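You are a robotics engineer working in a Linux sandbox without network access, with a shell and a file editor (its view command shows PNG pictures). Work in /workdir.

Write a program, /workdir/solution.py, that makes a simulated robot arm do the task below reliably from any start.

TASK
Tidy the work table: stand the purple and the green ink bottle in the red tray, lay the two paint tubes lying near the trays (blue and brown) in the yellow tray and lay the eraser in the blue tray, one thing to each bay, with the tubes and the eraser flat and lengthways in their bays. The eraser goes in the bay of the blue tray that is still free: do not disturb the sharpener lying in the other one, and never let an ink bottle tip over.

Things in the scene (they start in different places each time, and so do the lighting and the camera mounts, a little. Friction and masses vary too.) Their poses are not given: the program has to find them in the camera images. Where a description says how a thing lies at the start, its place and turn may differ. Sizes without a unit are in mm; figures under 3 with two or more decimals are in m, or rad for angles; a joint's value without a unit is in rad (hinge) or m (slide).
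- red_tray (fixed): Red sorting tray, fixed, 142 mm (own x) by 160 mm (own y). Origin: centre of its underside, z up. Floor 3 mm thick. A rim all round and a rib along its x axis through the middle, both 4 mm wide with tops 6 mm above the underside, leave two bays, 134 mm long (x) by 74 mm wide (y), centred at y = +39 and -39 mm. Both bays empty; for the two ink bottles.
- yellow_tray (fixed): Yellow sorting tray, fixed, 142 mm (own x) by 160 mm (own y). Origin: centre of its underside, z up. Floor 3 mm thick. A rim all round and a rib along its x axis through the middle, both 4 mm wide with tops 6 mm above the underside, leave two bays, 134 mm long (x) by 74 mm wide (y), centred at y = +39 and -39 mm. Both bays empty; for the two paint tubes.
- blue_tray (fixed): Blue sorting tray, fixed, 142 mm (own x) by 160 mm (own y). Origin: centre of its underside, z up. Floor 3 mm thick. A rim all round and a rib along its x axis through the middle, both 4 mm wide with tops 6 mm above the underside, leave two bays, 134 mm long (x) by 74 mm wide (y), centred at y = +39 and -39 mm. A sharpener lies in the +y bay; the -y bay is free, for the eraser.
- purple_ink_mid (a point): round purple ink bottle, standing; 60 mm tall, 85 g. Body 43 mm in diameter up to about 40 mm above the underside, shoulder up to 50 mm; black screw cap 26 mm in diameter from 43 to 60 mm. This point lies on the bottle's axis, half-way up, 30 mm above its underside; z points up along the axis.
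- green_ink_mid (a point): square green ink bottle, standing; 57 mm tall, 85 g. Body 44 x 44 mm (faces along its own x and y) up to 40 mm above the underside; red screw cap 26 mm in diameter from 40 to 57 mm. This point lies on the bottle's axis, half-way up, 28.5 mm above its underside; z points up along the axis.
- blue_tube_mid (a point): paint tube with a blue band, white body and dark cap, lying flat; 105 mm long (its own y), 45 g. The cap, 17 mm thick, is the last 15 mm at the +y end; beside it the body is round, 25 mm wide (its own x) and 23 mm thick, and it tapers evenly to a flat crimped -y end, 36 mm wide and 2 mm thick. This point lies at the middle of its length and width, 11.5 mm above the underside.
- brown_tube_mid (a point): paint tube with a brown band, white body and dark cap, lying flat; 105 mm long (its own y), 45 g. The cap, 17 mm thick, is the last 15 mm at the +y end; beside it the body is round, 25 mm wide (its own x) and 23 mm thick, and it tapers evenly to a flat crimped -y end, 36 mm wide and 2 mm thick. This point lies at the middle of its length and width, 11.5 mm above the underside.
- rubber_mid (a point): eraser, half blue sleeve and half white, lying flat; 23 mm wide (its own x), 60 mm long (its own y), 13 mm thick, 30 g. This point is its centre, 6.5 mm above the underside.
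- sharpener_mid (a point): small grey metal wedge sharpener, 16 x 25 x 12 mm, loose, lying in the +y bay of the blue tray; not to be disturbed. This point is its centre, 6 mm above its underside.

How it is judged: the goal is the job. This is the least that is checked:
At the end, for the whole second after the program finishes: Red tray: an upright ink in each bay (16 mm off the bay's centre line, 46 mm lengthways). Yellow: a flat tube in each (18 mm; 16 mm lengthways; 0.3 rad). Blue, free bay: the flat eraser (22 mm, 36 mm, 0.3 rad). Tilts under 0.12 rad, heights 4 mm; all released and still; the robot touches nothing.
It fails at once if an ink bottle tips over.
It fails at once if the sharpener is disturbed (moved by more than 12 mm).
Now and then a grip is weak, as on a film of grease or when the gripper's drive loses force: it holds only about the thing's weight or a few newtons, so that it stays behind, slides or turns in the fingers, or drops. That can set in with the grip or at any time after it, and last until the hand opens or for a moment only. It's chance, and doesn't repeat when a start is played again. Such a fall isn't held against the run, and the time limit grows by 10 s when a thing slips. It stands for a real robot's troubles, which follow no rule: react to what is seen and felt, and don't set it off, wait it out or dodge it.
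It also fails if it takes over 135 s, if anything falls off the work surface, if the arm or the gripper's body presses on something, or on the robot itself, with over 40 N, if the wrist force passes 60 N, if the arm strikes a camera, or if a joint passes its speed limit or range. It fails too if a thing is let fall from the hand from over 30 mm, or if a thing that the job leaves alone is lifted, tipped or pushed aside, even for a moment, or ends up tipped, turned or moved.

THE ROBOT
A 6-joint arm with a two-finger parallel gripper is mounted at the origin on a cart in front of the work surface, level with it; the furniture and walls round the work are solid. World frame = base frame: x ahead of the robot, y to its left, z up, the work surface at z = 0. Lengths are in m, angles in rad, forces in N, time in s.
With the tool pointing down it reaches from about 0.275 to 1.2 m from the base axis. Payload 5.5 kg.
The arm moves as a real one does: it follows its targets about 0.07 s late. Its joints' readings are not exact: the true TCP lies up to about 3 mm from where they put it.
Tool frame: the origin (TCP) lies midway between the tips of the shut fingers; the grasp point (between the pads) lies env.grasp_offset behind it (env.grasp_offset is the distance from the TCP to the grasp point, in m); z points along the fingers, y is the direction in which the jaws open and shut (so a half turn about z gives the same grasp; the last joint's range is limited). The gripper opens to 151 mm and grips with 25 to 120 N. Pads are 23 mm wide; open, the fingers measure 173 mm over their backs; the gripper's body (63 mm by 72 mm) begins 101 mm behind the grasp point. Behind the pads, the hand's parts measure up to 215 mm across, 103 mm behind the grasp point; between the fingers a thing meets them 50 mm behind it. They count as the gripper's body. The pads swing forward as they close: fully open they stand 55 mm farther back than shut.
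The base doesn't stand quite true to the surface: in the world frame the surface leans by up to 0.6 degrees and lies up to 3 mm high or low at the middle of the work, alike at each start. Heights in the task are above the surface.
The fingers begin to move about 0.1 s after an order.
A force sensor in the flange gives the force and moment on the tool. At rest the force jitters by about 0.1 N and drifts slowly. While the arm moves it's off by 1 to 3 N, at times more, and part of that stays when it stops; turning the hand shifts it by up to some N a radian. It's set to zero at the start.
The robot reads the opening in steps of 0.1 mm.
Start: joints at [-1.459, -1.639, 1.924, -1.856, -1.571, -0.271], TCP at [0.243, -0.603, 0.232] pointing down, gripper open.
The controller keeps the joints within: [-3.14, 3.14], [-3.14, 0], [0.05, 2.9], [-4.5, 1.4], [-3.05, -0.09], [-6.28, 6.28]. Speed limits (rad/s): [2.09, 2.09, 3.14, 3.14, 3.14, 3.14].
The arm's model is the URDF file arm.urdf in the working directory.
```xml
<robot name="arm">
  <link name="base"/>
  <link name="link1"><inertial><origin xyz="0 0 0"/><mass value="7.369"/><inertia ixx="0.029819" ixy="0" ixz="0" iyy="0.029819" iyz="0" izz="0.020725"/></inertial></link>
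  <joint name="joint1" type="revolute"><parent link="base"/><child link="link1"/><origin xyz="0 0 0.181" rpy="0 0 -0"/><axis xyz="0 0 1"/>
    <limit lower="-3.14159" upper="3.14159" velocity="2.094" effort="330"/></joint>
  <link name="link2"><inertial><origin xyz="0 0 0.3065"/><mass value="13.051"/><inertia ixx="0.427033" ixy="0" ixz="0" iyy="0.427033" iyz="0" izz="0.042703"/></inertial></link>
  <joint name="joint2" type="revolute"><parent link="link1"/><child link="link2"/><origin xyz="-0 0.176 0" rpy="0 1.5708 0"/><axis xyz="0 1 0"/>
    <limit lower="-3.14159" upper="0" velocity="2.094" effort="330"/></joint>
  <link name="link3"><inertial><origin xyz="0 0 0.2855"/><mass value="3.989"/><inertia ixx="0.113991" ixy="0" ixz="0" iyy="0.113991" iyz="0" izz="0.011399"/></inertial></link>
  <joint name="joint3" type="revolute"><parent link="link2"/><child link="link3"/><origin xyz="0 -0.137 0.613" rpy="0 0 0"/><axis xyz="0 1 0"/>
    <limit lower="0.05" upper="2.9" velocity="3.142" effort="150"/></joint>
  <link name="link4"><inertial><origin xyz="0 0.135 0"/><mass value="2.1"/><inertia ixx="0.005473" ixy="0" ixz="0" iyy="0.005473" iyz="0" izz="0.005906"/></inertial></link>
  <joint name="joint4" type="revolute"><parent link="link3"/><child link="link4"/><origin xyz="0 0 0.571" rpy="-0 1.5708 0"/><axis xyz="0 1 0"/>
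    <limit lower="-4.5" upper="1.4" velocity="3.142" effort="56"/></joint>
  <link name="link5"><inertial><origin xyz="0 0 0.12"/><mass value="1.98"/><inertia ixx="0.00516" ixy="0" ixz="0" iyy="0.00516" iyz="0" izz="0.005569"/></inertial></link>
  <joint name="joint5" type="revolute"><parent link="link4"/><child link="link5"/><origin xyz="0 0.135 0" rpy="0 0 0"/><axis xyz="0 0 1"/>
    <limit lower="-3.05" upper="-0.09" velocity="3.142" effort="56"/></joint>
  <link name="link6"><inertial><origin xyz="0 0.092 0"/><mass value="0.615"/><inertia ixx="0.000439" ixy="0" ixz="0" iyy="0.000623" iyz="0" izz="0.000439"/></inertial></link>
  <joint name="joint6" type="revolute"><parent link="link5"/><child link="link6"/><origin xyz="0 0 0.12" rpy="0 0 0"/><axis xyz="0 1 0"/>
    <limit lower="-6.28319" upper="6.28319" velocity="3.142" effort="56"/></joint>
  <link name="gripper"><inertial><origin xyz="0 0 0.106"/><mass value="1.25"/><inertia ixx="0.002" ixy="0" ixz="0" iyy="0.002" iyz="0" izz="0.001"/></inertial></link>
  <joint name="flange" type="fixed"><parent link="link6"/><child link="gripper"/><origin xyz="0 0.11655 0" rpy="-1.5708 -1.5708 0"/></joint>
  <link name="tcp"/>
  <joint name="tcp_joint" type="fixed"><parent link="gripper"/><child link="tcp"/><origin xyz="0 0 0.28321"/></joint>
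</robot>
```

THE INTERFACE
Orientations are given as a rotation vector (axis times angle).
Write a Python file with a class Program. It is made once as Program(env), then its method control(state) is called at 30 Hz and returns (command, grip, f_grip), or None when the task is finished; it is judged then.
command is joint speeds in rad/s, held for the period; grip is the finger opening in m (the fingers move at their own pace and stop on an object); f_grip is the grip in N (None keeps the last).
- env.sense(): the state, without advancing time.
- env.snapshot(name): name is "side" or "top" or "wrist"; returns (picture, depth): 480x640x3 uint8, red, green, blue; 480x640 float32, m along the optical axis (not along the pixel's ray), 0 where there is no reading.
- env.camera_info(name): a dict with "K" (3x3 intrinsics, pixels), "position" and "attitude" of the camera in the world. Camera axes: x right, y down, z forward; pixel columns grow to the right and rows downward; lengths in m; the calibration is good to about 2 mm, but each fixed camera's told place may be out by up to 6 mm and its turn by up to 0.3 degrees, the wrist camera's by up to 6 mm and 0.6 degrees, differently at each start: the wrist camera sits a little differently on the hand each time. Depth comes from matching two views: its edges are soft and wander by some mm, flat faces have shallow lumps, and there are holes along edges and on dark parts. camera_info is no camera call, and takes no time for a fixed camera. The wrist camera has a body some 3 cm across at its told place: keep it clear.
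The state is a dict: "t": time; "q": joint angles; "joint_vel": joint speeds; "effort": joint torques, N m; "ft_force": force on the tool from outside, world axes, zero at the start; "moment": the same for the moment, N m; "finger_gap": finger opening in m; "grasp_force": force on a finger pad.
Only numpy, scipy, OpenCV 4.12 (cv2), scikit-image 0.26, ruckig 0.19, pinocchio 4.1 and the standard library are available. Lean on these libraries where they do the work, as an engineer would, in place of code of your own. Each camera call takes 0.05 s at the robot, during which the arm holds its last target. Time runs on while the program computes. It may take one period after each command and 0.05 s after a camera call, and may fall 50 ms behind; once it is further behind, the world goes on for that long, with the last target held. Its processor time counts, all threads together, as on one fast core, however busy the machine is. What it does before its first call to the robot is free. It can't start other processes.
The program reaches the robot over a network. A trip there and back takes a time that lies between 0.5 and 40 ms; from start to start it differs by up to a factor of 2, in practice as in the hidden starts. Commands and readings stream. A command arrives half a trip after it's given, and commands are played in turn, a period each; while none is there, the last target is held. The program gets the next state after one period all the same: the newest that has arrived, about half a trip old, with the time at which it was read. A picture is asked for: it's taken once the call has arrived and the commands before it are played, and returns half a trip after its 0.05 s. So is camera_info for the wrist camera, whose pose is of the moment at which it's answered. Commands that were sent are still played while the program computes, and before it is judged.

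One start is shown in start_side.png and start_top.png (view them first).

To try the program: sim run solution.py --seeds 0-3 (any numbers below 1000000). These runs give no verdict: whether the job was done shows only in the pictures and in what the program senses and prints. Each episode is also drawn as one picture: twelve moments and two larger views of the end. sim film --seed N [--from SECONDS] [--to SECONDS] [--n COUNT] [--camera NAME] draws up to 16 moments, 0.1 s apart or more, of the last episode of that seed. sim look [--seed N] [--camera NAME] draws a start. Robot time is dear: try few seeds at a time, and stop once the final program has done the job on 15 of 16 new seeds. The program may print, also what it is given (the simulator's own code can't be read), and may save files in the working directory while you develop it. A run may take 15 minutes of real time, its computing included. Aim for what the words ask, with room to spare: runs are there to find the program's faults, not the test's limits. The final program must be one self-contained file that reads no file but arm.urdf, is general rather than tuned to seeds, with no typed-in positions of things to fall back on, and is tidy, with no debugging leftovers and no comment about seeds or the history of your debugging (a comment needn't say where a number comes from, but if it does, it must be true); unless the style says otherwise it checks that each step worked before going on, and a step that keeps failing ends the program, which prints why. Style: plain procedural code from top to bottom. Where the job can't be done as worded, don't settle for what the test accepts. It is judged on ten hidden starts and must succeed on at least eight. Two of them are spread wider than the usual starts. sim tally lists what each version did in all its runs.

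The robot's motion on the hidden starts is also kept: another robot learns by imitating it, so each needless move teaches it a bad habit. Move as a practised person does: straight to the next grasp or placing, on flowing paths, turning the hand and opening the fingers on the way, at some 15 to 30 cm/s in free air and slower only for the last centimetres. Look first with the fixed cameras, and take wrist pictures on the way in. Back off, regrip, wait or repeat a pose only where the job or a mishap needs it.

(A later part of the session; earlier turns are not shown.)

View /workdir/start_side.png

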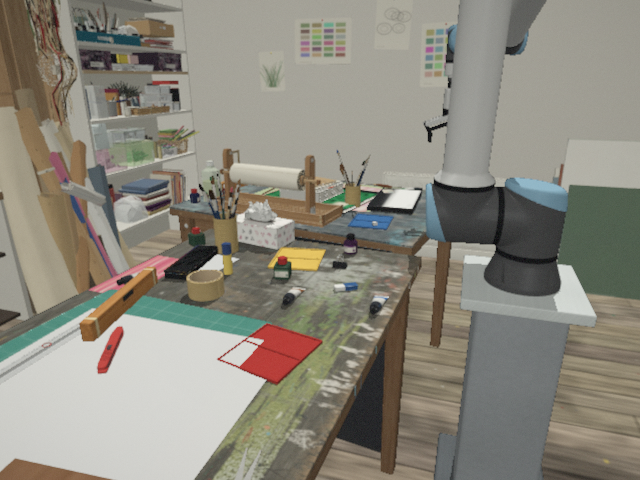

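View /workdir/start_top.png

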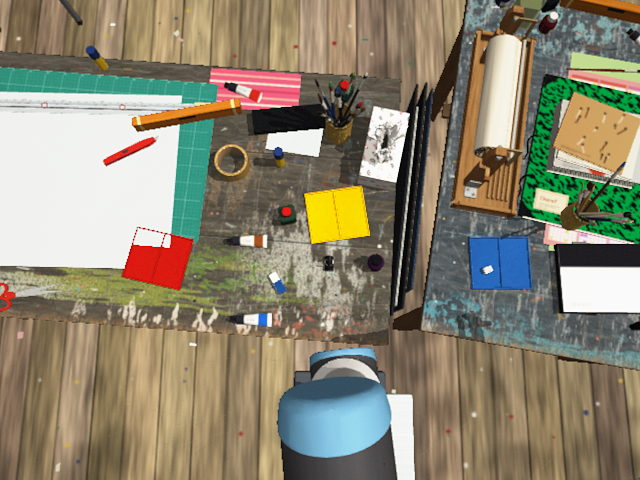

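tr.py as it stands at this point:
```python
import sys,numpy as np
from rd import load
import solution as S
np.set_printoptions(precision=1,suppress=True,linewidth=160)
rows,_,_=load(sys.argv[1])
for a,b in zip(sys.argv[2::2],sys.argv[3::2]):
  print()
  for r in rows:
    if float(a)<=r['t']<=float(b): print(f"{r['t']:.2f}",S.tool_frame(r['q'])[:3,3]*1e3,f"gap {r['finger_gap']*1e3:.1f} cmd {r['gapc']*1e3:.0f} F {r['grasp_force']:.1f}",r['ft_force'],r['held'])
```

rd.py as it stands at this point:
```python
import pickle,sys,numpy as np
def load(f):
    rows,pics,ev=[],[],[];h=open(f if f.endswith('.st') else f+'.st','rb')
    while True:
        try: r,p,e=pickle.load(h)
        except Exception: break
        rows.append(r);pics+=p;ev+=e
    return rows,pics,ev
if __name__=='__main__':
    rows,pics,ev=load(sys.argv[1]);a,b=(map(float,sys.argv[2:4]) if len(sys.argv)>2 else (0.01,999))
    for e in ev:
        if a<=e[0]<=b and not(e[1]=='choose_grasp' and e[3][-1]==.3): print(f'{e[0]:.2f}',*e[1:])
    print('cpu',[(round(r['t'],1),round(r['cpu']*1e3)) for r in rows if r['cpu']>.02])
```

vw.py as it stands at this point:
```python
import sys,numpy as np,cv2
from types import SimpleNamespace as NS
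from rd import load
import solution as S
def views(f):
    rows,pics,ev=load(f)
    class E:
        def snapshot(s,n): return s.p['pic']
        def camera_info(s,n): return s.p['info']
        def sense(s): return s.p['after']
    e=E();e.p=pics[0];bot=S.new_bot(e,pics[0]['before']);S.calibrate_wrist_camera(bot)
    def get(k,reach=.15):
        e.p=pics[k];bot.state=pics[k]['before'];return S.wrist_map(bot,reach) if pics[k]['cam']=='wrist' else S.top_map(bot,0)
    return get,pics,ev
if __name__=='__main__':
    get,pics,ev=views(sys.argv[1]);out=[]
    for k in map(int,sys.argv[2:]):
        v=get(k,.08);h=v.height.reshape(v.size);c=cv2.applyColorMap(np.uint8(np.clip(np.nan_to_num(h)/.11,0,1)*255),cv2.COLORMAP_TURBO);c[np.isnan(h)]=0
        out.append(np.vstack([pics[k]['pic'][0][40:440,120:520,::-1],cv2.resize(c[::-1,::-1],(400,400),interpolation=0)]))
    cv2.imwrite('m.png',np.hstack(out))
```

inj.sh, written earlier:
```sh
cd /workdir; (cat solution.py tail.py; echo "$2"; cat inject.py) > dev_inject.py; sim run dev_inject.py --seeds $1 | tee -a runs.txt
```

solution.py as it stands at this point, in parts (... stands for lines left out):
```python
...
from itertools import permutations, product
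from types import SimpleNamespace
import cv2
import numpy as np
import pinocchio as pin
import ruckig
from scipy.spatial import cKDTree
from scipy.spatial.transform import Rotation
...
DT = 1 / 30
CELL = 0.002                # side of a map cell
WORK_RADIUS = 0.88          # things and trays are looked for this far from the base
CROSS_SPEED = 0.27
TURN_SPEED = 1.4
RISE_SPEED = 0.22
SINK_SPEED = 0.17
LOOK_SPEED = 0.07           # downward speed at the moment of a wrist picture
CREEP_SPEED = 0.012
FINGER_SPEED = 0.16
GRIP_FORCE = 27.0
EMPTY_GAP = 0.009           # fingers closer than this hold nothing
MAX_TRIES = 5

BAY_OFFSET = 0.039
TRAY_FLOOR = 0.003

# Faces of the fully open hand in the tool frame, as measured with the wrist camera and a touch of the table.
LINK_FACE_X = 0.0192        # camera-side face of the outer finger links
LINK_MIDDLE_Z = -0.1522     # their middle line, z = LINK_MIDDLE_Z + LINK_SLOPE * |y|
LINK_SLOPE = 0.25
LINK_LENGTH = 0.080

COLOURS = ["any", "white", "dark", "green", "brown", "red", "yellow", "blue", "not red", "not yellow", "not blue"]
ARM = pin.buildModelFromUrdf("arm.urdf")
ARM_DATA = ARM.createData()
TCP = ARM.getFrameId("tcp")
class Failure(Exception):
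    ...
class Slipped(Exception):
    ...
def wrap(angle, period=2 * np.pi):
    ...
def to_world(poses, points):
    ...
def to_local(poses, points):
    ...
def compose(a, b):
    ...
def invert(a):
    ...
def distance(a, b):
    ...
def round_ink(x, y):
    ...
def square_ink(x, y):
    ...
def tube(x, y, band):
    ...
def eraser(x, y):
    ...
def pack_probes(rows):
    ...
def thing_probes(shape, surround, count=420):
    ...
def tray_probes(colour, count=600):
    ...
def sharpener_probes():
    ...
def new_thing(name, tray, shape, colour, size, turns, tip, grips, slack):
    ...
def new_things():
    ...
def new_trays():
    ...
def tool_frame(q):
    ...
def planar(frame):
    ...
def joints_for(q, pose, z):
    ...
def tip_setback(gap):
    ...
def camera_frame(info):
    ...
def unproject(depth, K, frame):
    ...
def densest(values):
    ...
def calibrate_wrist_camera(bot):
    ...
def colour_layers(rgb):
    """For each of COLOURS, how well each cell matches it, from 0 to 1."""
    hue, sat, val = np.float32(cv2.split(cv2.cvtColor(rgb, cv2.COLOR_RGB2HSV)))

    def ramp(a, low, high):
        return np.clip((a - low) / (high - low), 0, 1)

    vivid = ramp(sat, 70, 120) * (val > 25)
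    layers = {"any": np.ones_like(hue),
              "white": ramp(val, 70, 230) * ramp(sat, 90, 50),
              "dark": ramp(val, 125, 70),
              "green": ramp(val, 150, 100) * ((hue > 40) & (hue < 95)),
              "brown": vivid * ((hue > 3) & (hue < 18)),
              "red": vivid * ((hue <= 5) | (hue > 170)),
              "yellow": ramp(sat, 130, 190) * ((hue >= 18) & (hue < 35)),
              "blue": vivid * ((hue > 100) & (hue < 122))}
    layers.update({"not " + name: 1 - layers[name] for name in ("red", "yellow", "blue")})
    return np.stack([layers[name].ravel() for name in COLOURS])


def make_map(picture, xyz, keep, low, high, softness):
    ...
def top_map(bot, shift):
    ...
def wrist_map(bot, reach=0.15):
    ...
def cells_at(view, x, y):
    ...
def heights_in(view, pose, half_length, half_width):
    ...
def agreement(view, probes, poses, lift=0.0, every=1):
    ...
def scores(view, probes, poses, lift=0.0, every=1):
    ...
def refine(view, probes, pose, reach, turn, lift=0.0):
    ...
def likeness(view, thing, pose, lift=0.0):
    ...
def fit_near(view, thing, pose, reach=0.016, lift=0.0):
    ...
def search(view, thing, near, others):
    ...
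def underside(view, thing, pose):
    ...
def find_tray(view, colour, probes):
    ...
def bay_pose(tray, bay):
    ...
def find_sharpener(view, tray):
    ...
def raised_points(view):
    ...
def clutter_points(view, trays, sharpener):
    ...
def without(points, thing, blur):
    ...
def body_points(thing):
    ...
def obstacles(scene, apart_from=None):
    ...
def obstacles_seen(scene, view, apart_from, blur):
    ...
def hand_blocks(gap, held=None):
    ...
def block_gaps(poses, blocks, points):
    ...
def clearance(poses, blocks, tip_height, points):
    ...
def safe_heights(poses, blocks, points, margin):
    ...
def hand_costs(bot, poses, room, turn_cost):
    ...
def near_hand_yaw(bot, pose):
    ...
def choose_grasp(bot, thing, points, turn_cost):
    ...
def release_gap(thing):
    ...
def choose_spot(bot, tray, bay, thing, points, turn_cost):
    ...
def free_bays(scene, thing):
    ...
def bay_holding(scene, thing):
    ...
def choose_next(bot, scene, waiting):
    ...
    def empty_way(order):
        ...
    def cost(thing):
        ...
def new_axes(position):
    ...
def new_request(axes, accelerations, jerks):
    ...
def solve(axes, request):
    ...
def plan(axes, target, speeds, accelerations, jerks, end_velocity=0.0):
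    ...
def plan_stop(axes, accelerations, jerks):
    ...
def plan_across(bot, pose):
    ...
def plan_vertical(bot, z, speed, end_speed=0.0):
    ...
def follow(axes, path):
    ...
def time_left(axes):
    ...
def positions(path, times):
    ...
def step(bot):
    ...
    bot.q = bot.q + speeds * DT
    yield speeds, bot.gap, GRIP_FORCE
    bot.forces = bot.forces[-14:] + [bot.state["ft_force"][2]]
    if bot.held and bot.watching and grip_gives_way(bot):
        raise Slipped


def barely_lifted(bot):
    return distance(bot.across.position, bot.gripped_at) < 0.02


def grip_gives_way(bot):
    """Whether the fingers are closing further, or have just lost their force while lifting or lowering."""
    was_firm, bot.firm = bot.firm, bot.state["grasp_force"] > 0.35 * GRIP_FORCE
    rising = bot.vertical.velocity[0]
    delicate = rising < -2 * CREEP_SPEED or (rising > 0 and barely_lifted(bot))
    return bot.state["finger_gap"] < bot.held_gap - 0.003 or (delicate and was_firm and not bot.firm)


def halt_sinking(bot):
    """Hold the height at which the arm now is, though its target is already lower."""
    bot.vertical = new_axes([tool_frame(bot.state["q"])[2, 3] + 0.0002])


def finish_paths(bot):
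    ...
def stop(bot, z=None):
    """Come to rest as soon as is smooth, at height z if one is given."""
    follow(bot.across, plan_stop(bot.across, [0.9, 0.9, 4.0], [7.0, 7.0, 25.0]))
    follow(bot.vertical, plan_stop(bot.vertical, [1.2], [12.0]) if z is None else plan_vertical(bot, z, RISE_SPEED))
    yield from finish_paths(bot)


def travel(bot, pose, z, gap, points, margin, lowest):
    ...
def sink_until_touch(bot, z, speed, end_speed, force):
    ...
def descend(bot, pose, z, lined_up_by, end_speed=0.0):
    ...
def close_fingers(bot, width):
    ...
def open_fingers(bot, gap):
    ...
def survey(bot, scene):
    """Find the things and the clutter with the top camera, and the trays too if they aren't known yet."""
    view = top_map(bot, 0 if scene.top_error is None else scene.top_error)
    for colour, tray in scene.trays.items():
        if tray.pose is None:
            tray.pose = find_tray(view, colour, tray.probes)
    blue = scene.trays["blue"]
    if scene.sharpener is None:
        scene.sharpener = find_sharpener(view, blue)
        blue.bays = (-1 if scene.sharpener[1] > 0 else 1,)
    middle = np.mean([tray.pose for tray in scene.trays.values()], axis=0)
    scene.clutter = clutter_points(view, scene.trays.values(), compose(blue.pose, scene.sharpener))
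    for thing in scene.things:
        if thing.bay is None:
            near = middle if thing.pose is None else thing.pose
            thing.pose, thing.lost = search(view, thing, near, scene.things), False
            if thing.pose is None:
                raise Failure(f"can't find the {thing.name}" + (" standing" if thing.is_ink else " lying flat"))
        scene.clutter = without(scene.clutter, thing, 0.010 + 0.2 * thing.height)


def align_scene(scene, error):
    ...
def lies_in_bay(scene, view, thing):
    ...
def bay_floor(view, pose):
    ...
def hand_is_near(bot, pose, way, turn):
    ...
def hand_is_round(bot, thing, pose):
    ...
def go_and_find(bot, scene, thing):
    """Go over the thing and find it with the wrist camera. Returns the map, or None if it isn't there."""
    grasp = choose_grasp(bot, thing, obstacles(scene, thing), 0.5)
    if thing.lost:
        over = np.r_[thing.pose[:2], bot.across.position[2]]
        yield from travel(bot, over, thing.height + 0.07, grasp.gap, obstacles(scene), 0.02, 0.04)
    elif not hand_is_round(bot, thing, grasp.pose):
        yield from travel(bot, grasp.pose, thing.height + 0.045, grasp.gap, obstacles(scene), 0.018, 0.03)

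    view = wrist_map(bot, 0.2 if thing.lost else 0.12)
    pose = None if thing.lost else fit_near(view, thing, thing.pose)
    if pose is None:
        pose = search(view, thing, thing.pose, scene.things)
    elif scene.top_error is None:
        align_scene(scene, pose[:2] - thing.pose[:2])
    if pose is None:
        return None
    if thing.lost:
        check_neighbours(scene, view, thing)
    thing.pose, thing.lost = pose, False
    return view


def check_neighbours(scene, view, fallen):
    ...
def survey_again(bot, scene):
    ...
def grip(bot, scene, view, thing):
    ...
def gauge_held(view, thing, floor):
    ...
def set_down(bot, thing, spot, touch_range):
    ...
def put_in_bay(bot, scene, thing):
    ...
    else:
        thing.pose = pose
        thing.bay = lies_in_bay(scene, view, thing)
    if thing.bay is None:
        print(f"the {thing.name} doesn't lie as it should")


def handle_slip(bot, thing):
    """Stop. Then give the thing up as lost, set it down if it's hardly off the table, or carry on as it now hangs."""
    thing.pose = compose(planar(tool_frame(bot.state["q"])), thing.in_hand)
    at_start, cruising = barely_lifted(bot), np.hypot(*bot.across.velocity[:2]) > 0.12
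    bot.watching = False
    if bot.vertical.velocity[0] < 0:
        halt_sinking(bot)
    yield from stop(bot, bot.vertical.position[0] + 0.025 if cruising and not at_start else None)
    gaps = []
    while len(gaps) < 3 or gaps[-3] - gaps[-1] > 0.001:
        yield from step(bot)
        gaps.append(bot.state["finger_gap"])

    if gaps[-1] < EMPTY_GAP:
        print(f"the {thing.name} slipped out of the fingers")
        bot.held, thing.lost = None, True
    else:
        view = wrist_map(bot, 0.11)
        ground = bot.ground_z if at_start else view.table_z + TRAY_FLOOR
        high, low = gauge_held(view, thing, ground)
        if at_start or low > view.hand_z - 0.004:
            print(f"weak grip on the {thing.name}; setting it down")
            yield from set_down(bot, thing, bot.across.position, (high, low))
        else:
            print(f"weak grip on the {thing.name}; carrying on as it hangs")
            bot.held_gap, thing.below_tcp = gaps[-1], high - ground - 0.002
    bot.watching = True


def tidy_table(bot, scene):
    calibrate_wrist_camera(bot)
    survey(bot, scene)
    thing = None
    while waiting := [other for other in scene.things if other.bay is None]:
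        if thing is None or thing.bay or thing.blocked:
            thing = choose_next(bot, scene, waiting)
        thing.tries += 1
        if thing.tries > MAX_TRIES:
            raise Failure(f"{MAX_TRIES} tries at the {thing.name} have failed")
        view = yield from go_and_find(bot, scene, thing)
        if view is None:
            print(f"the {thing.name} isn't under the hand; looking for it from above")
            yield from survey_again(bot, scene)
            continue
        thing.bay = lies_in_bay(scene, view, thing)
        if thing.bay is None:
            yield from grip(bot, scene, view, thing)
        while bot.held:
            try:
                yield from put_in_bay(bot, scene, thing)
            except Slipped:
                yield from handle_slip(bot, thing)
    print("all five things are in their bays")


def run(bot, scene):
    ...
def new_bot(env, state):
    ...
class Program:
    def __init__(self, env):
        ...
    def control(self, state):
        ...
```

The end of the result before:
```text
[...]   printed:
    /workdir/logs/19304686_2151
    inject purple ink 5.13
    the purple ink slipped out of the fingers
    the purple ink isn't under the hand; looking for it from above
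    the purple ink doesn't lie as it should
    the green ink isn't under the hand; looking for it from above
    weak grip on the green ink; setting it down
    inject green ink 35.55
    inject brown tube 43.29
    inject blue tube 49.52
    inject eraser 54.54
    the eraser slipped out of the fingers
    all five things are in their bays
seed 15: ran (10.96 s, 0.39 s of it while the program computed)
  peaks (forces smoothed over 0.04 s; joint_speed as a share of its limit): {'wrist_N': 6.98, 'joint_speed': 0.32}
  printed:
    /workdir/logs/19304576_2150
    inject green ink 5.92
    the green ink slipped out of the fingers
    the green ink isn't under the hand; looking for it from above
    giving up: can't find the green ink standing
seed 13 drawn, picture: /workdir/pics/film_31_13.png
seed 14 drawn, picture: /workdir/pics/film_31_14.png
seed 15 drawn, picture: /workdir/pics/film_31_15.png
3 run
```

```bash
cd /workdir; python tr.py logs/19304355_2147 10.4 11.0; python tr.py logs/19304576_2150 5.9 6.5; python rd.py logs/19304686_2151 5 36 | cut -c1-120; sim film --seed 13 --from 10.4 --to 11.1 --n 8 --camera wrist; sim film --seed 15 --from 5.9 --to 6.6 --n 8 --camera wrist;  sim film --seed 14 --from 5.1 --to 5.8 --n 8 --camera wrist; python -c "
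import cv2,glob,os,numpy as np
f=sorted(glob.glob('pics/part*'),key=os.path.getmtime)[-3:];cv2.imwrite('m2.png',np.vstack([cv2.imread(x) for x in f]))"
```

View /workdir/m2.png

View /workdir/pics/film_31_14.png

```text

10.43 [575.8 241.5 100.7] gap 43.2 cmd 0 F 27.7 [ 0.4 -3.4 -0.3] green ink
10.46 [572.7 249.3 101. ] gap 43.2 cmd 0 F 27.7 [ 1.  -2.1  0.4] green ink
10.49 [569.6 257.3 101.1] gap 43.2 cmd 0 F 27.7 [ 1.2 -2.5  0.8] green ink
10.53 [566.5 265.5 101.1] gap 43.2 cmd 0 F 27.7 [ 0.1 -2.2  0.9] green ink
10.56 [563.4 273.7 101. ] gap 45.3 cmd 0 F 0.0 [ 0.5 -1.8  1.6] green ink
10.59 [560.4 282.  101. ] gap 45.6 cmd 0 F 0.0 [ 0.5 -3.   0.8] green ink
10.62 [557.4 290.2 101. ] gap 45.6 cmd 0 F 0.0 [ 1.6 -2.5  0.4] green ink
10.66 [554.4 298.4 101. ] gap 41.8 cmd 0 F 0.0 [-0.3 -2.3  0.3] green ink
10.69 [551.3 306.7 101. ] gap 36.7 cmd 0 F 0.0 [ 1.3 -1.7  0.8] green ink
10.72 [548.3 314.9 100.9] gap 31.3 cmd 0 F 0.0 [ 0.9 -1.  -0.2] green ink
10.76 [545.3 323.1 101. ] gap 26.1 cmd 0 F 0.0 [ 0.8 -1.4 -1.3] green ink
10.79 [542.3 331.2 101. ] gap 20.7 cmd 0 F 0.0 [ 1.3 -1.5 -1. ] green ink
10.82 [539.4 338.9 101.3] gap 15.3 cmd 0 F 0.0 [ 0.9 -0.4 -0.7] green ink
10.86 [536.6 346.1 102. ] gap 10.0 cmd 0 F 0.0 [ 0.9 -0.5 -0.6] green ink
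10.89 [534.2 352.6 103.1] gap 4.7 cmd 0 F 0.0 [ 0.1 -0.3 -1.1] green ink
10.93 [532.1 358.1 104.9] gap 0.6 cmd 0 F 0.0 [-0.1 -0.1 -0. ] green ink
10.96 [530.4 362.7 107.3] gap 0.1 cmd 0 F 0.0 [ 0.2  0.5 -0.6] green ink
10.99 [529.1 366.3 110. ] gap 0.0 cmd 0 F 0.0 [-0.4 -0.5 -0.6] green ink

5.92 [ 391.5 -244.9   58.9] gap 43.4 cmd 0 F 27.4 [-2.2 -0.1 -1.1] green ink
5.95 [ 389.7 -253.7   58.9] gap 43.4 cmd 0 F 27.4 [-2.1  0.3 -1.6] green ink
5.98 [ 388.  -262.5   58.9] gap 43.4 cmd 0 F 27.4 [-1.8  0.6 -1.4] green ink
6.02 [ 386.3 -271.3   58.9] gap 43.4 cmd 0 F 27.4 [-2.4  1.9 -1.2] green ink
6.05 [ 384.5 -280.2   58.9] gap 45.6 cmd 0 F 0.0 [-2.2  1.2  1.3] green ink
6.08 [ 382.8 -289.    58.9] gap 45.9 cmd 0 F 0.0 [-1.9  0.7  0.8] green ink
6.12 [ 381.1 -297.9   58.9] gap 45.9 cmd 0 F 0.0 [-2.6  0.6  0.7] green ink
6.15 [ 379.3 -306.7   58.9] gap 42.1 cmd 0 F 0.8 [-1.4 -0.3  1.8] green ink
6.18 [ 377.6 -315.3   58.9] gap 37.0 cmd 0 F 0.4 [-2.3 -0.4  1.1] green ink
6.22 [ 376.  -323.8   59. ] gap 31.7 cmd 0 F 1.2 [-0.4  4.1  3.6] green ink
6.25 [ 374.4 -331.8   59.1] gap 26.4 cmd 0 F 0.4 [-0.8 -0.1  1.7] green ink
6.28 [ 372.9 -339.3   59.3] gap 21.0 cmd 0 F 1.4 [-1.7 -0.3  4.1] green ink
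6.32 [ 371.7 -346.1   59.8] gap 15.7 cmd 0 F 3.6 [-2.5 -0.8 10.3] green ink
6.35 [ 370.6 -351.9   60.6] gap 10.4 cmd 0 F 0.7 [-2.1 -1.6 -0.2] green ink
6.38 [ 369.5 -356.5   61.6] gap 5.0 cmd 0 F 0.1 [-3.  -2.1 -0.8] green ink
6.42 [ 368.7 -360.1   63.4] gap 0.7 cmd 0 F 0.0 [-2.4 -1.5 -0.3] green ink
6.45 [ 368.1 -362.8   65.6] gap 0.1 cmd 0 F 0.0 [-2.3 -1.8 -0.1] green ink
6.48 [ 367.7 -364.7   68.4] gap 0.0 cmd 0 F 0.0 [-2.2 -1.3 -0.6] green ink
6.07 choose_grasp 12 ('purple ink', [0.5737, 0.0275, -1.1822], 0.067, 0.0413, 0.5)
6.87 wrist_map 40 ([0.5741, 0.0274, -1.1447], 0.1352, 3)
6.87 likeness 0 ('purple ink', [0.6318, 0.0173, 0.0], 0.08)
6.87 likeness 4 ('purple ink', [0.6074, 0.0153, 0.0], 0.1831)
6.87 likeness 0 ('purple ink', [0.5981, 0.0122, 0.0], 0.0946)
6.87 likeness 0 ('purple ink', [0.6299, 0.0273, 0.0], 0.1251)
10.15 likeness 0 ('purple ink', [0.5983, 0.0128, 0.0], 0.4428)
10.15 likeness 0 ('purple ink', [0.6423, 0.027, 0.0], 0.0398)
10.15 likeness 0 ('purple ink', [0.5903, 0.1608, 0.0], 0.7326)
10.15 likeness 0 ('purple ink', [0.6163, 0.0198, 0.0], 0.512)
10.15 likeness 0 ('green ink', [0.5913, 0.1754, 0.268], 0.8586)
10.15 likeness 0 ('green ink', [0.5932, 0.1744, 0.5214], 0.7815)
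10.15 likeness 0 ('green ink', [0.5817, 0.0098, 1.3648], 0.169)
10.15 likeness 0 ('green ink', [0.5804, 0.0221, -0.1614], 0.1804)
10.15 likeness 0 ('blue tube', [0.5158, 0.1792, 4.4302], 0.9963)
10.15 likeness 0 ('blue tube', [0.5161, 0.1812, 4.4422], 0.9959)
10.15 likeness 0 ('blue tube', [0.514, 0.1639, 1.2136], 0.2)
10.15 likeness 0 ('blue tube', [0.8108, 0.1952, 2.3813], 0.2)
10.15 likeness 0 ('brown tube', [0.4472, 0.1273, 1.2209], 0.9746)
10.15 likeness 0 ('brown tube', [0.4478, 0.1248, 1.2638], 0.9637)
10.15 likeness 0 ('brown tube', [0.8575, 0.1181, 0.5529], 0.2)
10.15 likeness 0 ('brown tube', [0.4493, 0.1293, 2.205], 0.2196)
10.15 likeness 0 ('eraser', [0.3868, 0.198, 3.0891], 0.9522)
10.15 likeness 0 ('eraser', [0.5209, 0.1989, 4.3535], 0.8216)
10.15 likeness 0 ('eraser', [0.5123, 0.2132, 2.6786], 0.5878)
10.15 likeness 0 ('eraser', [0.3932, 0.1972, 3.0829], 0.8693)
10.15 choose_grasp 20 ('purple ink', [0.5903, 0.1608, -1.8326], 0.067, 0.0077, 0.5)
14.07 wrist_map 42 ([0.59, 0.1601, -1.8315], 0.1095, 5)
14.07 likeness 0 ('purple ink', [0.5934, 0.1668, 0.0], 0.5796)
14.07 choose_grasp 4 ('purple ink', [0.5934, 0.1668, -1.309], 0.067, 0.0103, 3.0)
14.07 underside 0 (-0.0048, 0.0)
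16.02 choose_spot 2 [0.629, -0.0306, -1.1391]
17.82 wrist_map 44 ([0.6287, -0.0291, -1.1409], 0.0718, 6)
17.82 bay_floor 0 ([0.6285, -0.0359, 0.1329], 0.0034)
17.82 underside 0 (0.0605, -0.0)
17.82 likeness 0 ('purple ink', [0.6266, -0.0288, 0.168], 0.816)
17.82 underside 0 (0.0605, -0.0)
17.82 choose_spot 4 [0.629, -0.0369, -1.1761]
18.88 wrist_map 31 ([0.6289, -0.0369, -1.1761], 0.0147, 7)
18.88 likeness 0 ('purple ink', [0.629, -0.0364, 0.1329], 0.8414)
18.88 underside 0 (0.0003, -0.0)
18.88 bay_floor 0 ([0.6285, -0.0359, 0.1329], 0.0034)
18.88 choose_grasp 20 ('purple ink', [0.629, -0.0364, -0.9143], 0.067, 0.0188, 0.5)
20.12 wrist_map 35 ([0.6291, -0.0364, -0.9143], 0.1086, 8)
20.12 likeness 0 ('purple ink', [0.6267, -0.0364, 0.1329], 0.8212)
20.12 underside 0 (-0.0004, 0.0)
20.12 bay_floor 4 ([0.6285, -0.0359, 0.1329], 0.0026)
20.12 choose_grasp 12 ('purple ink', [0.6267, -0.0364, -1.1761], 0.067, 0.0116, 3.0)
20.12 underside 0 (-0.0004, 0.0)
21.75 choose_spot 24 [0.6501, 0.0562, -2.2233]
23.28 wrist_map 43 ([0.6499, 0.0555, -2.2136], 0.0794, 9)
23.28 bay_floor 0 ([0.6159, 0.0414, 0.1781], 0.0025)
23.28 underside 0 (0.0686, -0.0)
23.28 likeness 0 ('purple ink', [0.6498, 0.0563, -0.9046], 0.7121)
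23.28 underside 0 (0.0686, -0.0)
23.28 choose_spot 20 [0.6468, 0.0571, -2.1781]
24.30 wrist_map 38 ([0.6468, 0.0571, -2.1781], 0.0134, 10)
24.30 likeness 0 ('purple ink', [0.648, 0.058, -0.8691], 0.5941)
24.30 underside 0 (0.0012, -0.0)
24.30 bay_floor 4 ([0.6159, 0.0414, 0.1781], 0.0026)
24.30 choose_next 48 green ink
24.30 choose_grasp 12 ('green ink', [0.5913, 0.1754, -2.8736], 0.068, 0.0222, 0.5)
25.68 wrist_map 34 ([0.5953, 0.1715, -2.8468], 0.1082, 11)
25.68 likeness 0 ('green ink', [0.5956, 0.1729, 0.4747], 0.0)
29.59 likeness 0 ('green ink', [0.6448, 0.0692, 0.6174], 0.7703)
29.59 likeness 0 ('green ink', [0.5996, 0.0254, 0.6836], 0.2278)
29.59 likeness 0 ('green ink', [0.6558, 0.089, -0.264], 0.2832)
29.59 likeness 0 ('green ink', [0.6368, 0.062, 0.2034], 0.6688)
29.59 likeness 0 ('blue tube', [0.5151, 0.1787, 4.4222], 0.9964)
29.59 likeness 0 ('blue tube', [0.5128, 0.1792, 4.5032], 0.99)
29.59 likeness 0 ('blue tube', [0.5141, 0.1634, 1.1678], 0.2176)
29.59 likeness 0 ('blue tube', [0.5172, 0.1826, 4.3881], 0.9251)
29.59 likeness 4 ('brown tube', [0.4457, 0.1281, 1.2326], 0.9805)
29.59 likeness 0 ('brown tube', [0.4467, 0.1248, 1.2842], 0.9693)
29.59 likeness 0 ('brown tube', [0.4509, 0.1292, 1.623], 0.7294)
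29.59 likeness 0 ('brown tube', [0.4365, 0.1279, 2.2013], 0.5639)
29.59 likeness 0 ('eraser', [0.3871, 0.197, 3.0916], 0.9983)
29.59 likeness 0 ('eraser', [0.5173, 0.1979, 4.3982], 0.8094)
29.59 likeness 0 ('eraser', [0.3932, 0.1972, 3.0829], 0.9053)
29.59 likeness 0 ('eraser', [0.393, 0.1974, -0.0305], 0.5301)
29.59 choose_grasp 12 ('green ink', [0.6448, 0.0692, -2.5242], 0.068, 0.0017, 0.5)
33.25 wrist_map 26 ([0.6438, 0.0674, -2.5197], 0.1074, 13)
33.25 likeness 0 ('green ink', [0.6501, 0.0583, 0.9094], 0.9887)
33.25 choose_grasp 0 ('green ink', [0.6501, 0.0583, -2.2322], 0.068, 0.0189, 3.0)
33.25 underside 0 (0.0042, 0.0)
34.90 choose_spot 12 [0.6132, -0.0384, -1.3927]
35.47 wrist_map 34 ([0.6503, 0.0583, -2.2322], 0.0386, 14)
35.47 underside 0 (0.0243, 0.008)
35.47 likeness 0 ('green ink', [0.6502, 0.0563, 0.9334], 1.0)
35.47 underside 0 (0.0242, 0.0164)
cpu [(0.0, 662), (3.1, 48), (6.9, 56), (10.2, 546), (14.1, 58), (17.8, 68), (18.9, 63), (20.1, 51), (21.8, 28), (23.3, 8
picture: /workdir/pics/part_3_13.png
picture: /workdir/pics/part_4_15.png
picture: /workdir/pics/part_5_14.png
```

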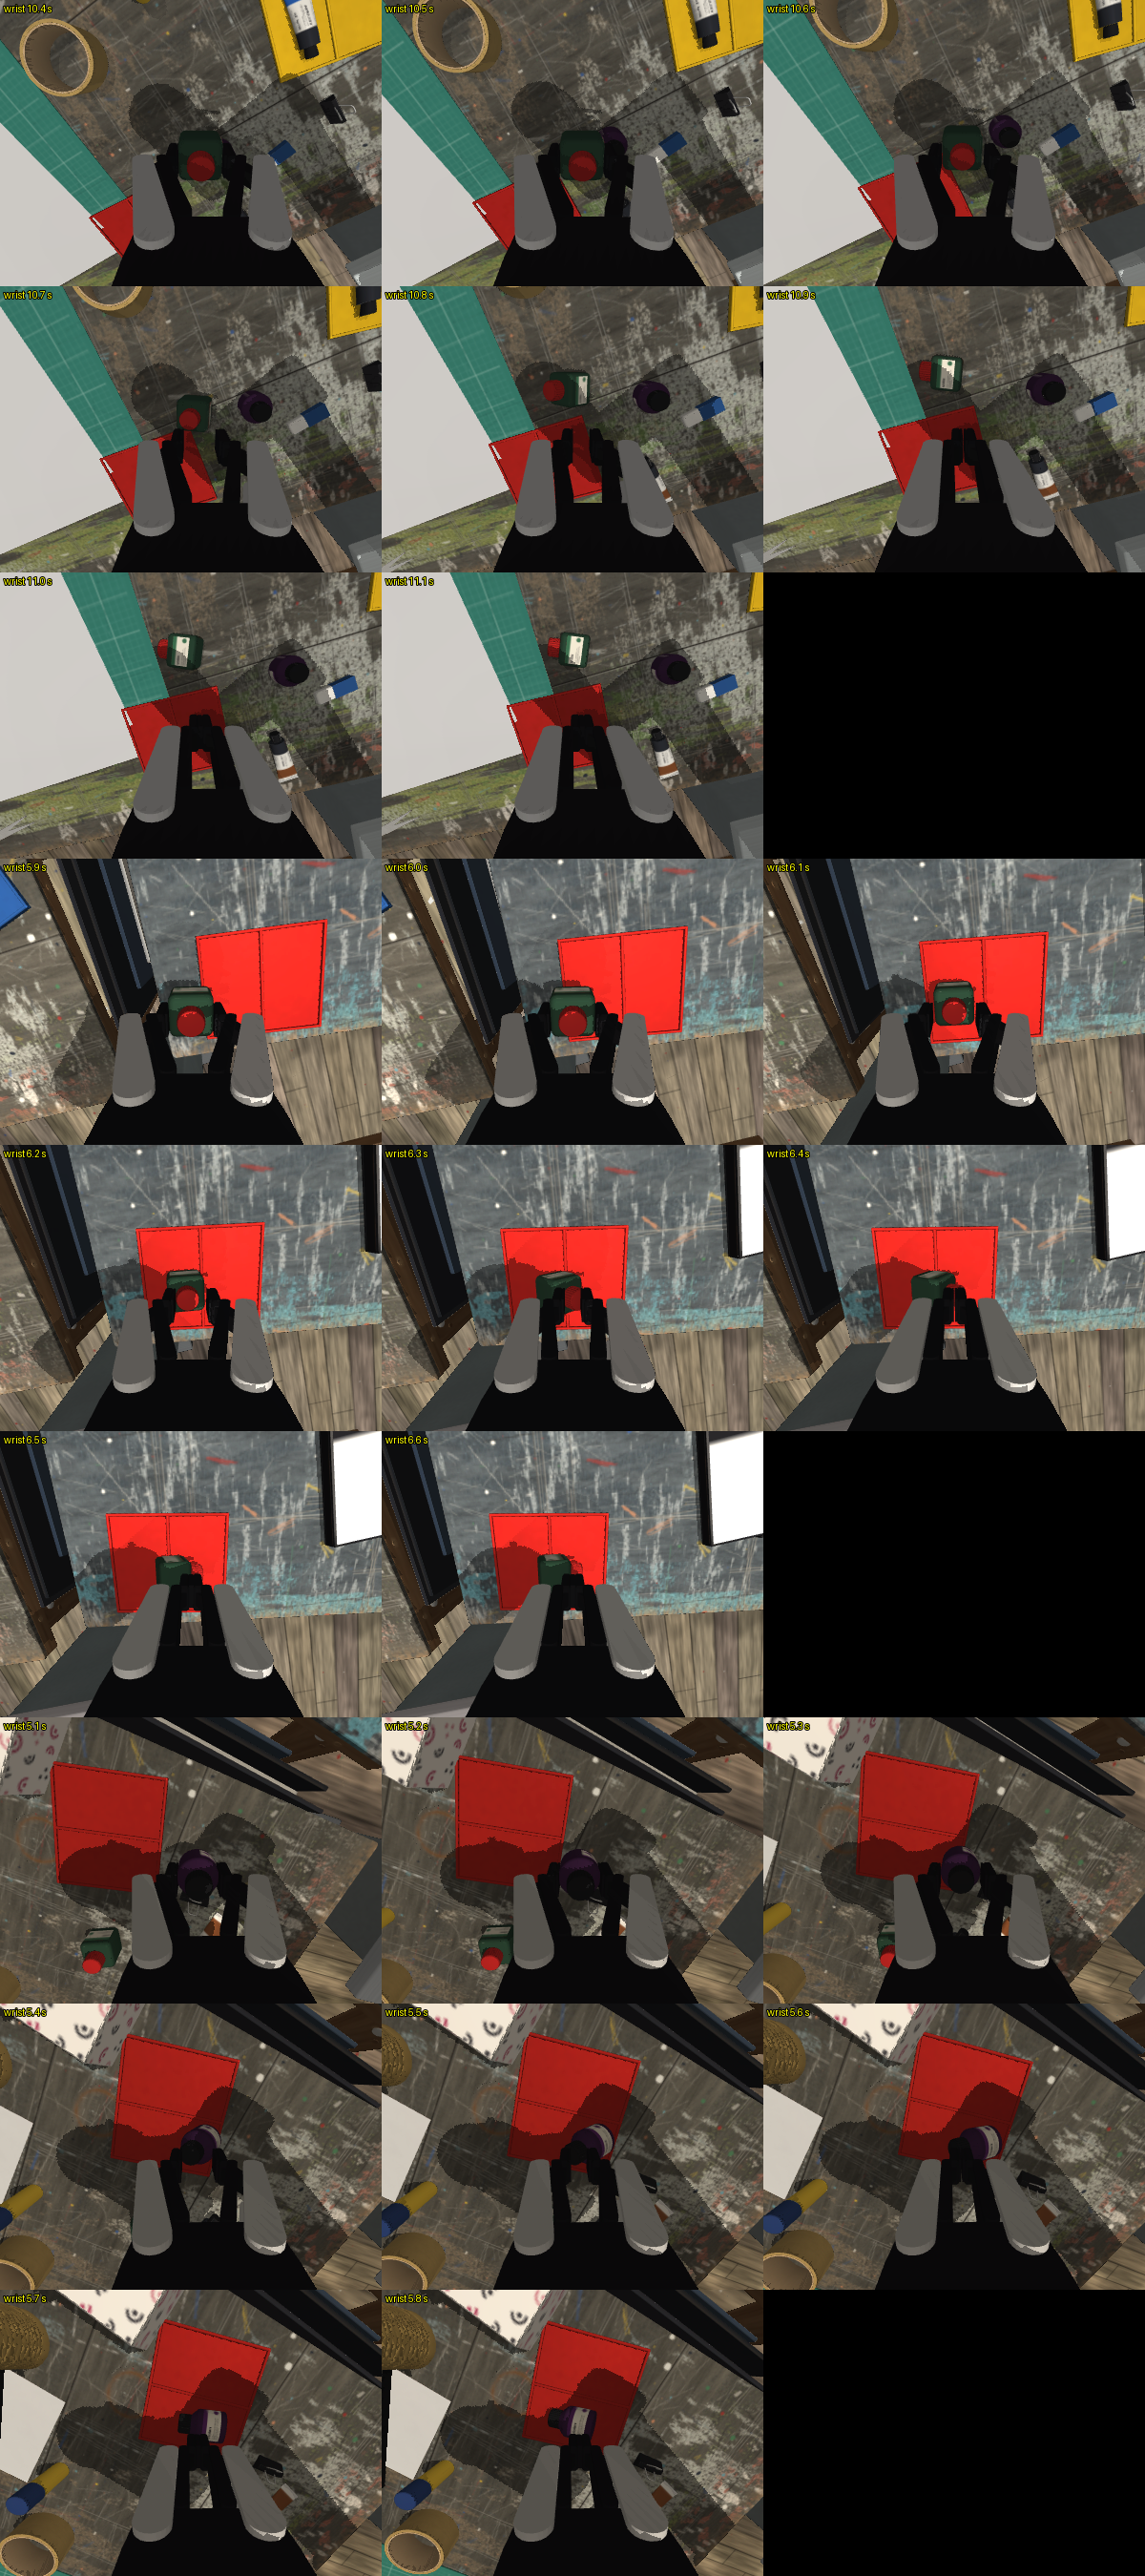

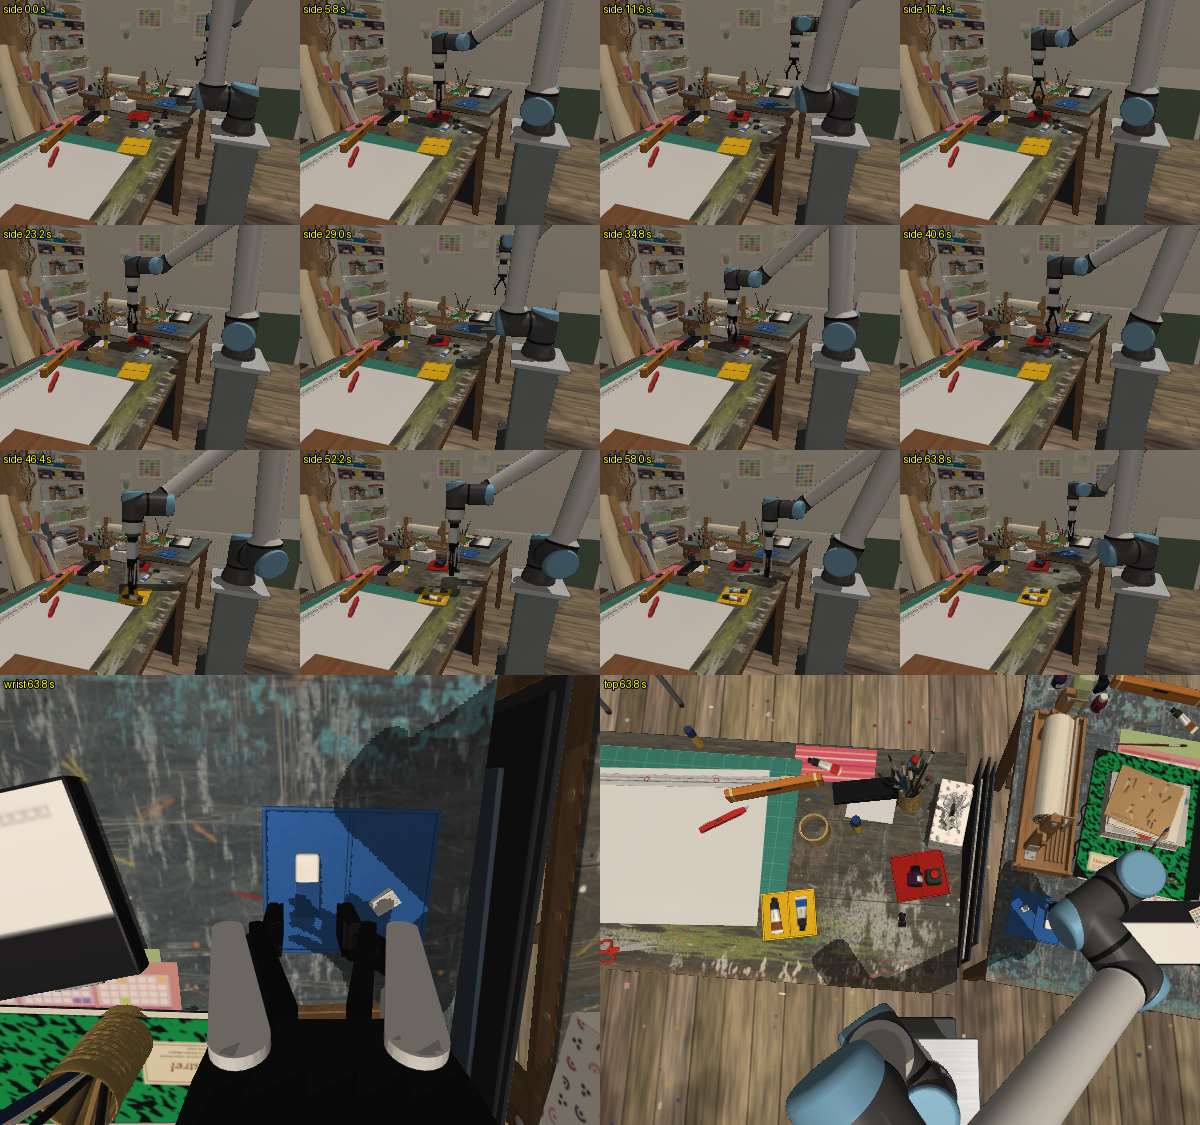

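```bash
cd /workdir; python - <<'E'
s=open('solution.py').read()
def rep(a,b):
    global s
    assert s.count(a)==1,a
    s=s.replace(a,b)
def between(a,b,new):
    global s
    i=s.index(a);j=s.index(b,i);s=s[:i]+new+s[j:]
between('def barely_lifted','def halt_sinking','''def grip_gives_way(bot):
    """Whether the fingers are closing further, or have just lost their force."""
    was_firm, bot.firm = bot.firm, bot.state["grasp_force"] > 0.35 * GRIP_FORCE
    return bot.state["finger_gap"] < bot.held_gap - 0.003 or (was_firm and not bot.firm)


''')
rep('''    """Come to rest as soon as is smooth, at height z if one is given."""
    follow(bot.across, plan_stop(bot.across, [0.9, 0.9, 4.0], [7.0, 7.0, 25.0]))''','''    """Brake to rest, at height z if one is given."""
    follow(bot.across, plan_stop(bot.across, [2.5, 2.5, 10.0], [30.0, 30.0, 120.0]))''')
between('def handle_slip','def tidy_table','''def room_to_set_down(bot, scene, thing):
    """Whether there is free table under the hand."""
    here = bot.across.position
    patch = np.float32(list(product(np.linspace(-0.025, 0.025, 5) + np.linspace(-0.5, 0.5, 5) * thing.length,
                                    np.linspace(-0.045, 0.045, 5))))
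    on_table = np.all(scene.top.height[cells_at(scene.top, *to_world(here, patch))] > -0.012)
    blocks = hand_blocks(release_gap(thing), thing)
    return on_table and clearance([here], blocks, thing.below_tcp, obstacles(scene, thing))[0] > 0.006


def handle_slip(bot, scene, thing):
    """Brake, so that the thing can only fall straight. If it's still held, set it down to grip it anew, or
    carry on as it now hangs where there is no room for that."""
    at_start = distance(bot.across.position, bot.gripped_at) < 0.008
    bot.watching = False
    if bot.vertical.velocity[0] < 0:
        halt_sinking(bot)
    yield from stop(bot)
    gaps = []
    while len(gaps) < 3 or gaps[-3] - gaps[-1] > 0.001:
        yield from step(bot)
        gaps.append(bot.state["finger_gap"])
    thing.pose = compose(bot.across.position, thing.in_hand)

    if gaps[-1] < EMPTY_GAP:
        print(f"the {thing.name} slipped out of the fingers")
        bot.held, thing.lost = None, True
    else:
        view = wrist_map(bot, 0.11)
        ground = bot.ground_z if at_start else view.table_z
        high, low = gauge_held(view, thing, ground)
        rim = 0 if at_start else TRAY_RIM
        if at_start or low + rim > view.hand_z or room_to_set_down(bot, scene, thing):
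            print(f"weak grip on the {thing.name}; setting it down")
            yield from set_down(bot, thing, bot.across.position, (min(high + rim, view.hand_z), low))
        else:
            print(f"weak grip on the {thing.name}; carrying on as it hangs")
            bot.held_gap, thing.below_tcp = gaps[-1], high - ground - 0.002
    bot.watching = True


''')
rep('handle_slip(bot, thing)\n    print','handle_slip(bot, scene, thing)\n    print')
rep('TRAY_FLOOR = 0.003\n','TRAY_FLOOR = 0.003\nTRAY_RIM = 0.006\n')
rep('    view = top_map(bot, 0 if','    view = scene.top = top_map(bot, 0 if')
rep('''    layers.update({"not "''','''    layers["dark"] *= 1 - layers["red"]
    layers.update({"not "''')
rep('''    cramp = ''','''    cramp = ''')
rep('''    if thing.lost:
        over =''','''    if thing.lost:
        over =''')
open('solution.py','w').write(s)
E
python t_top.py 'data/p*.pkl' | cut -c45-140
python - <<'E'
from vw import *
get,pics,ev=views('logs/19304686_2151');T=S.new_things()
for k,p in((4,[0.5903, 0.1608, 0.0]),(5,[0.5934, 0.1668, 0.0]),(7,[0.629, -0.0364, 0.1329])): print('green taken for purple',S.likeness(get(k),T[0],np.array(p)))
v=get(4);print(S.search(v,T[0],np.array([.57,.03,0]),[]),S.likeness(v,T[0],np.array([0.6163, 0.0198, 0.0])))
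v=get(2);print('true purple, dim', [ (e[3],S.likeness(v,T[0],np.array(e[3][1]))) for e in ev if e[1]=='likeness' and 3<e[0]<4])
E
bash inj.sh 13,15 'WHEN=(0.5,1.3);HOLD=.1;SLACK=.0018'
```

```text
] [(0.95, 0.84), (0.79, 0.79), (0.97, 0.92), (0.95, 0.92), (0.9, 0.88)] [0.92, 0.88, 0.93]
 [(0.93, 0.83), (0.76, 0.74), (0.89, 0.89), (0.87, 0.88), (0.99, 0.86)] [0.93, 0.92, 0.89]
8] [(0.62, 0.77), (0.69, 0.7), (1.0, 0.9), (0.88, 0.89), (0.88, 0.88)] [0.9, 0.88, 0.91]
8] [(0.81, 0.76), (0.83, 0.79), (0.96, 0.91), (0.99, 0.92), (0.95, 0.91)] [0.92, 0.89, 0.9]
] [(0.85, 0.79), (0.68, 0.75), (0.95, 0.9), (0.99, 0.93), (0.91, 0.89)] [0.91, 0.92, 0.92]
] [(0.78, 0.81), (0.78, 0.79), (0.92, 0.9), (0.93, 0.91), (0.99, 0.91)] [0.9, 0.87, 0.93]
] [(0.85, 0.82), (0.77, 0.75), (0.94, 0.9), (0.96, 0.93), (0.96, 0.93)] [0.93, 0.9, 0.96]
] [(0.9, 0.82), (0.78, 0.77), (0.97, 0.91), (1.0, 0.9), (0.84, 0.87)] [0.92, 0.94, 0.96]
] [(0.87, 0.84), (0.81, 0.76), (0.94, 0.9), (1.0, 0.91), (0.96, 0.89)] [0.94, 0.93, 0.81]
] [(0.87, 0.82), (0.7, 0.75), (0.98, 0.91), (0.97, 0.9), (0.93, 0.89)] [0.9, 0.9, 0.92]
] [(0.82, 0.81), (0.74, 0.77), (0.99, 0.92), (0.93, 0.91), (0.97, 0.89)] [0.91, 0.9, 0.91]
] [(0.59, 0.7), (0.72, 0.74), (0.94, 0.91), (0.93, 0.91), (0.91, 0.9)] [0.9, 0.88, 0.91]
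green taken for purple 0.7000980973243713
green taken for purple 0.47777777910232544
green taken for purple 0.4555555582046509
[0.59095665 0.16549001 0.        ] 0.5085171461105347
true purple, dim [(('purple ink', [0.4495, -0.0275, 0.0], 1.0), 1.0)]
seed 13: ran (17.37 s, 0.44 s of it while the program computed)
  peaks (forces smoothed over 0.04 s; joint_speed as a share of its limit): {'wrist_N': 11.77, 'joint_speed': 0.37}
  printed:
    /workdir/logs/19603199_2313
    inject blue tube 5.49
    weak grip on the blue tube; setting it down
    inject green ink 10.54
    the green ink slipped out of the fingers
    the green ink isn't under the hand; looking for it from above
    giving up: can't find the green ink standing
seed 15: ran (53.2 s, 0.32 s of it while the program computed)
  peaks (forces smoothed over 0.04 s; joint_speed as a share of its limit): {'wrist_N': 17.26, 'joint_speed': 0.44}
  printed:
    /workdir/logs/19603231_2314
    inject green ink 5.92
    weak grip on the green ink; setting it down
    inject brown tube 11.78
    weak grip on the brown tube; setting it down
    the fingers closed to 21 mm, which isn't the brown tube
    inject eraser 22.79
    weak grip on the eraser; setting it down
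    inject blue tube 31.49
    weak grip on the blue tube; setting it down
    inject purple ink 38.96
    weak grip on the purple ink; setting it down
    the purple ink doesn't lie as it should
    all five things are in their bays
seed 13 drawn, picture: /workdir/pics/film_33_13.png
seed 15 drawn, picture: /workdir/pics/film_33_15.png
2 run
```

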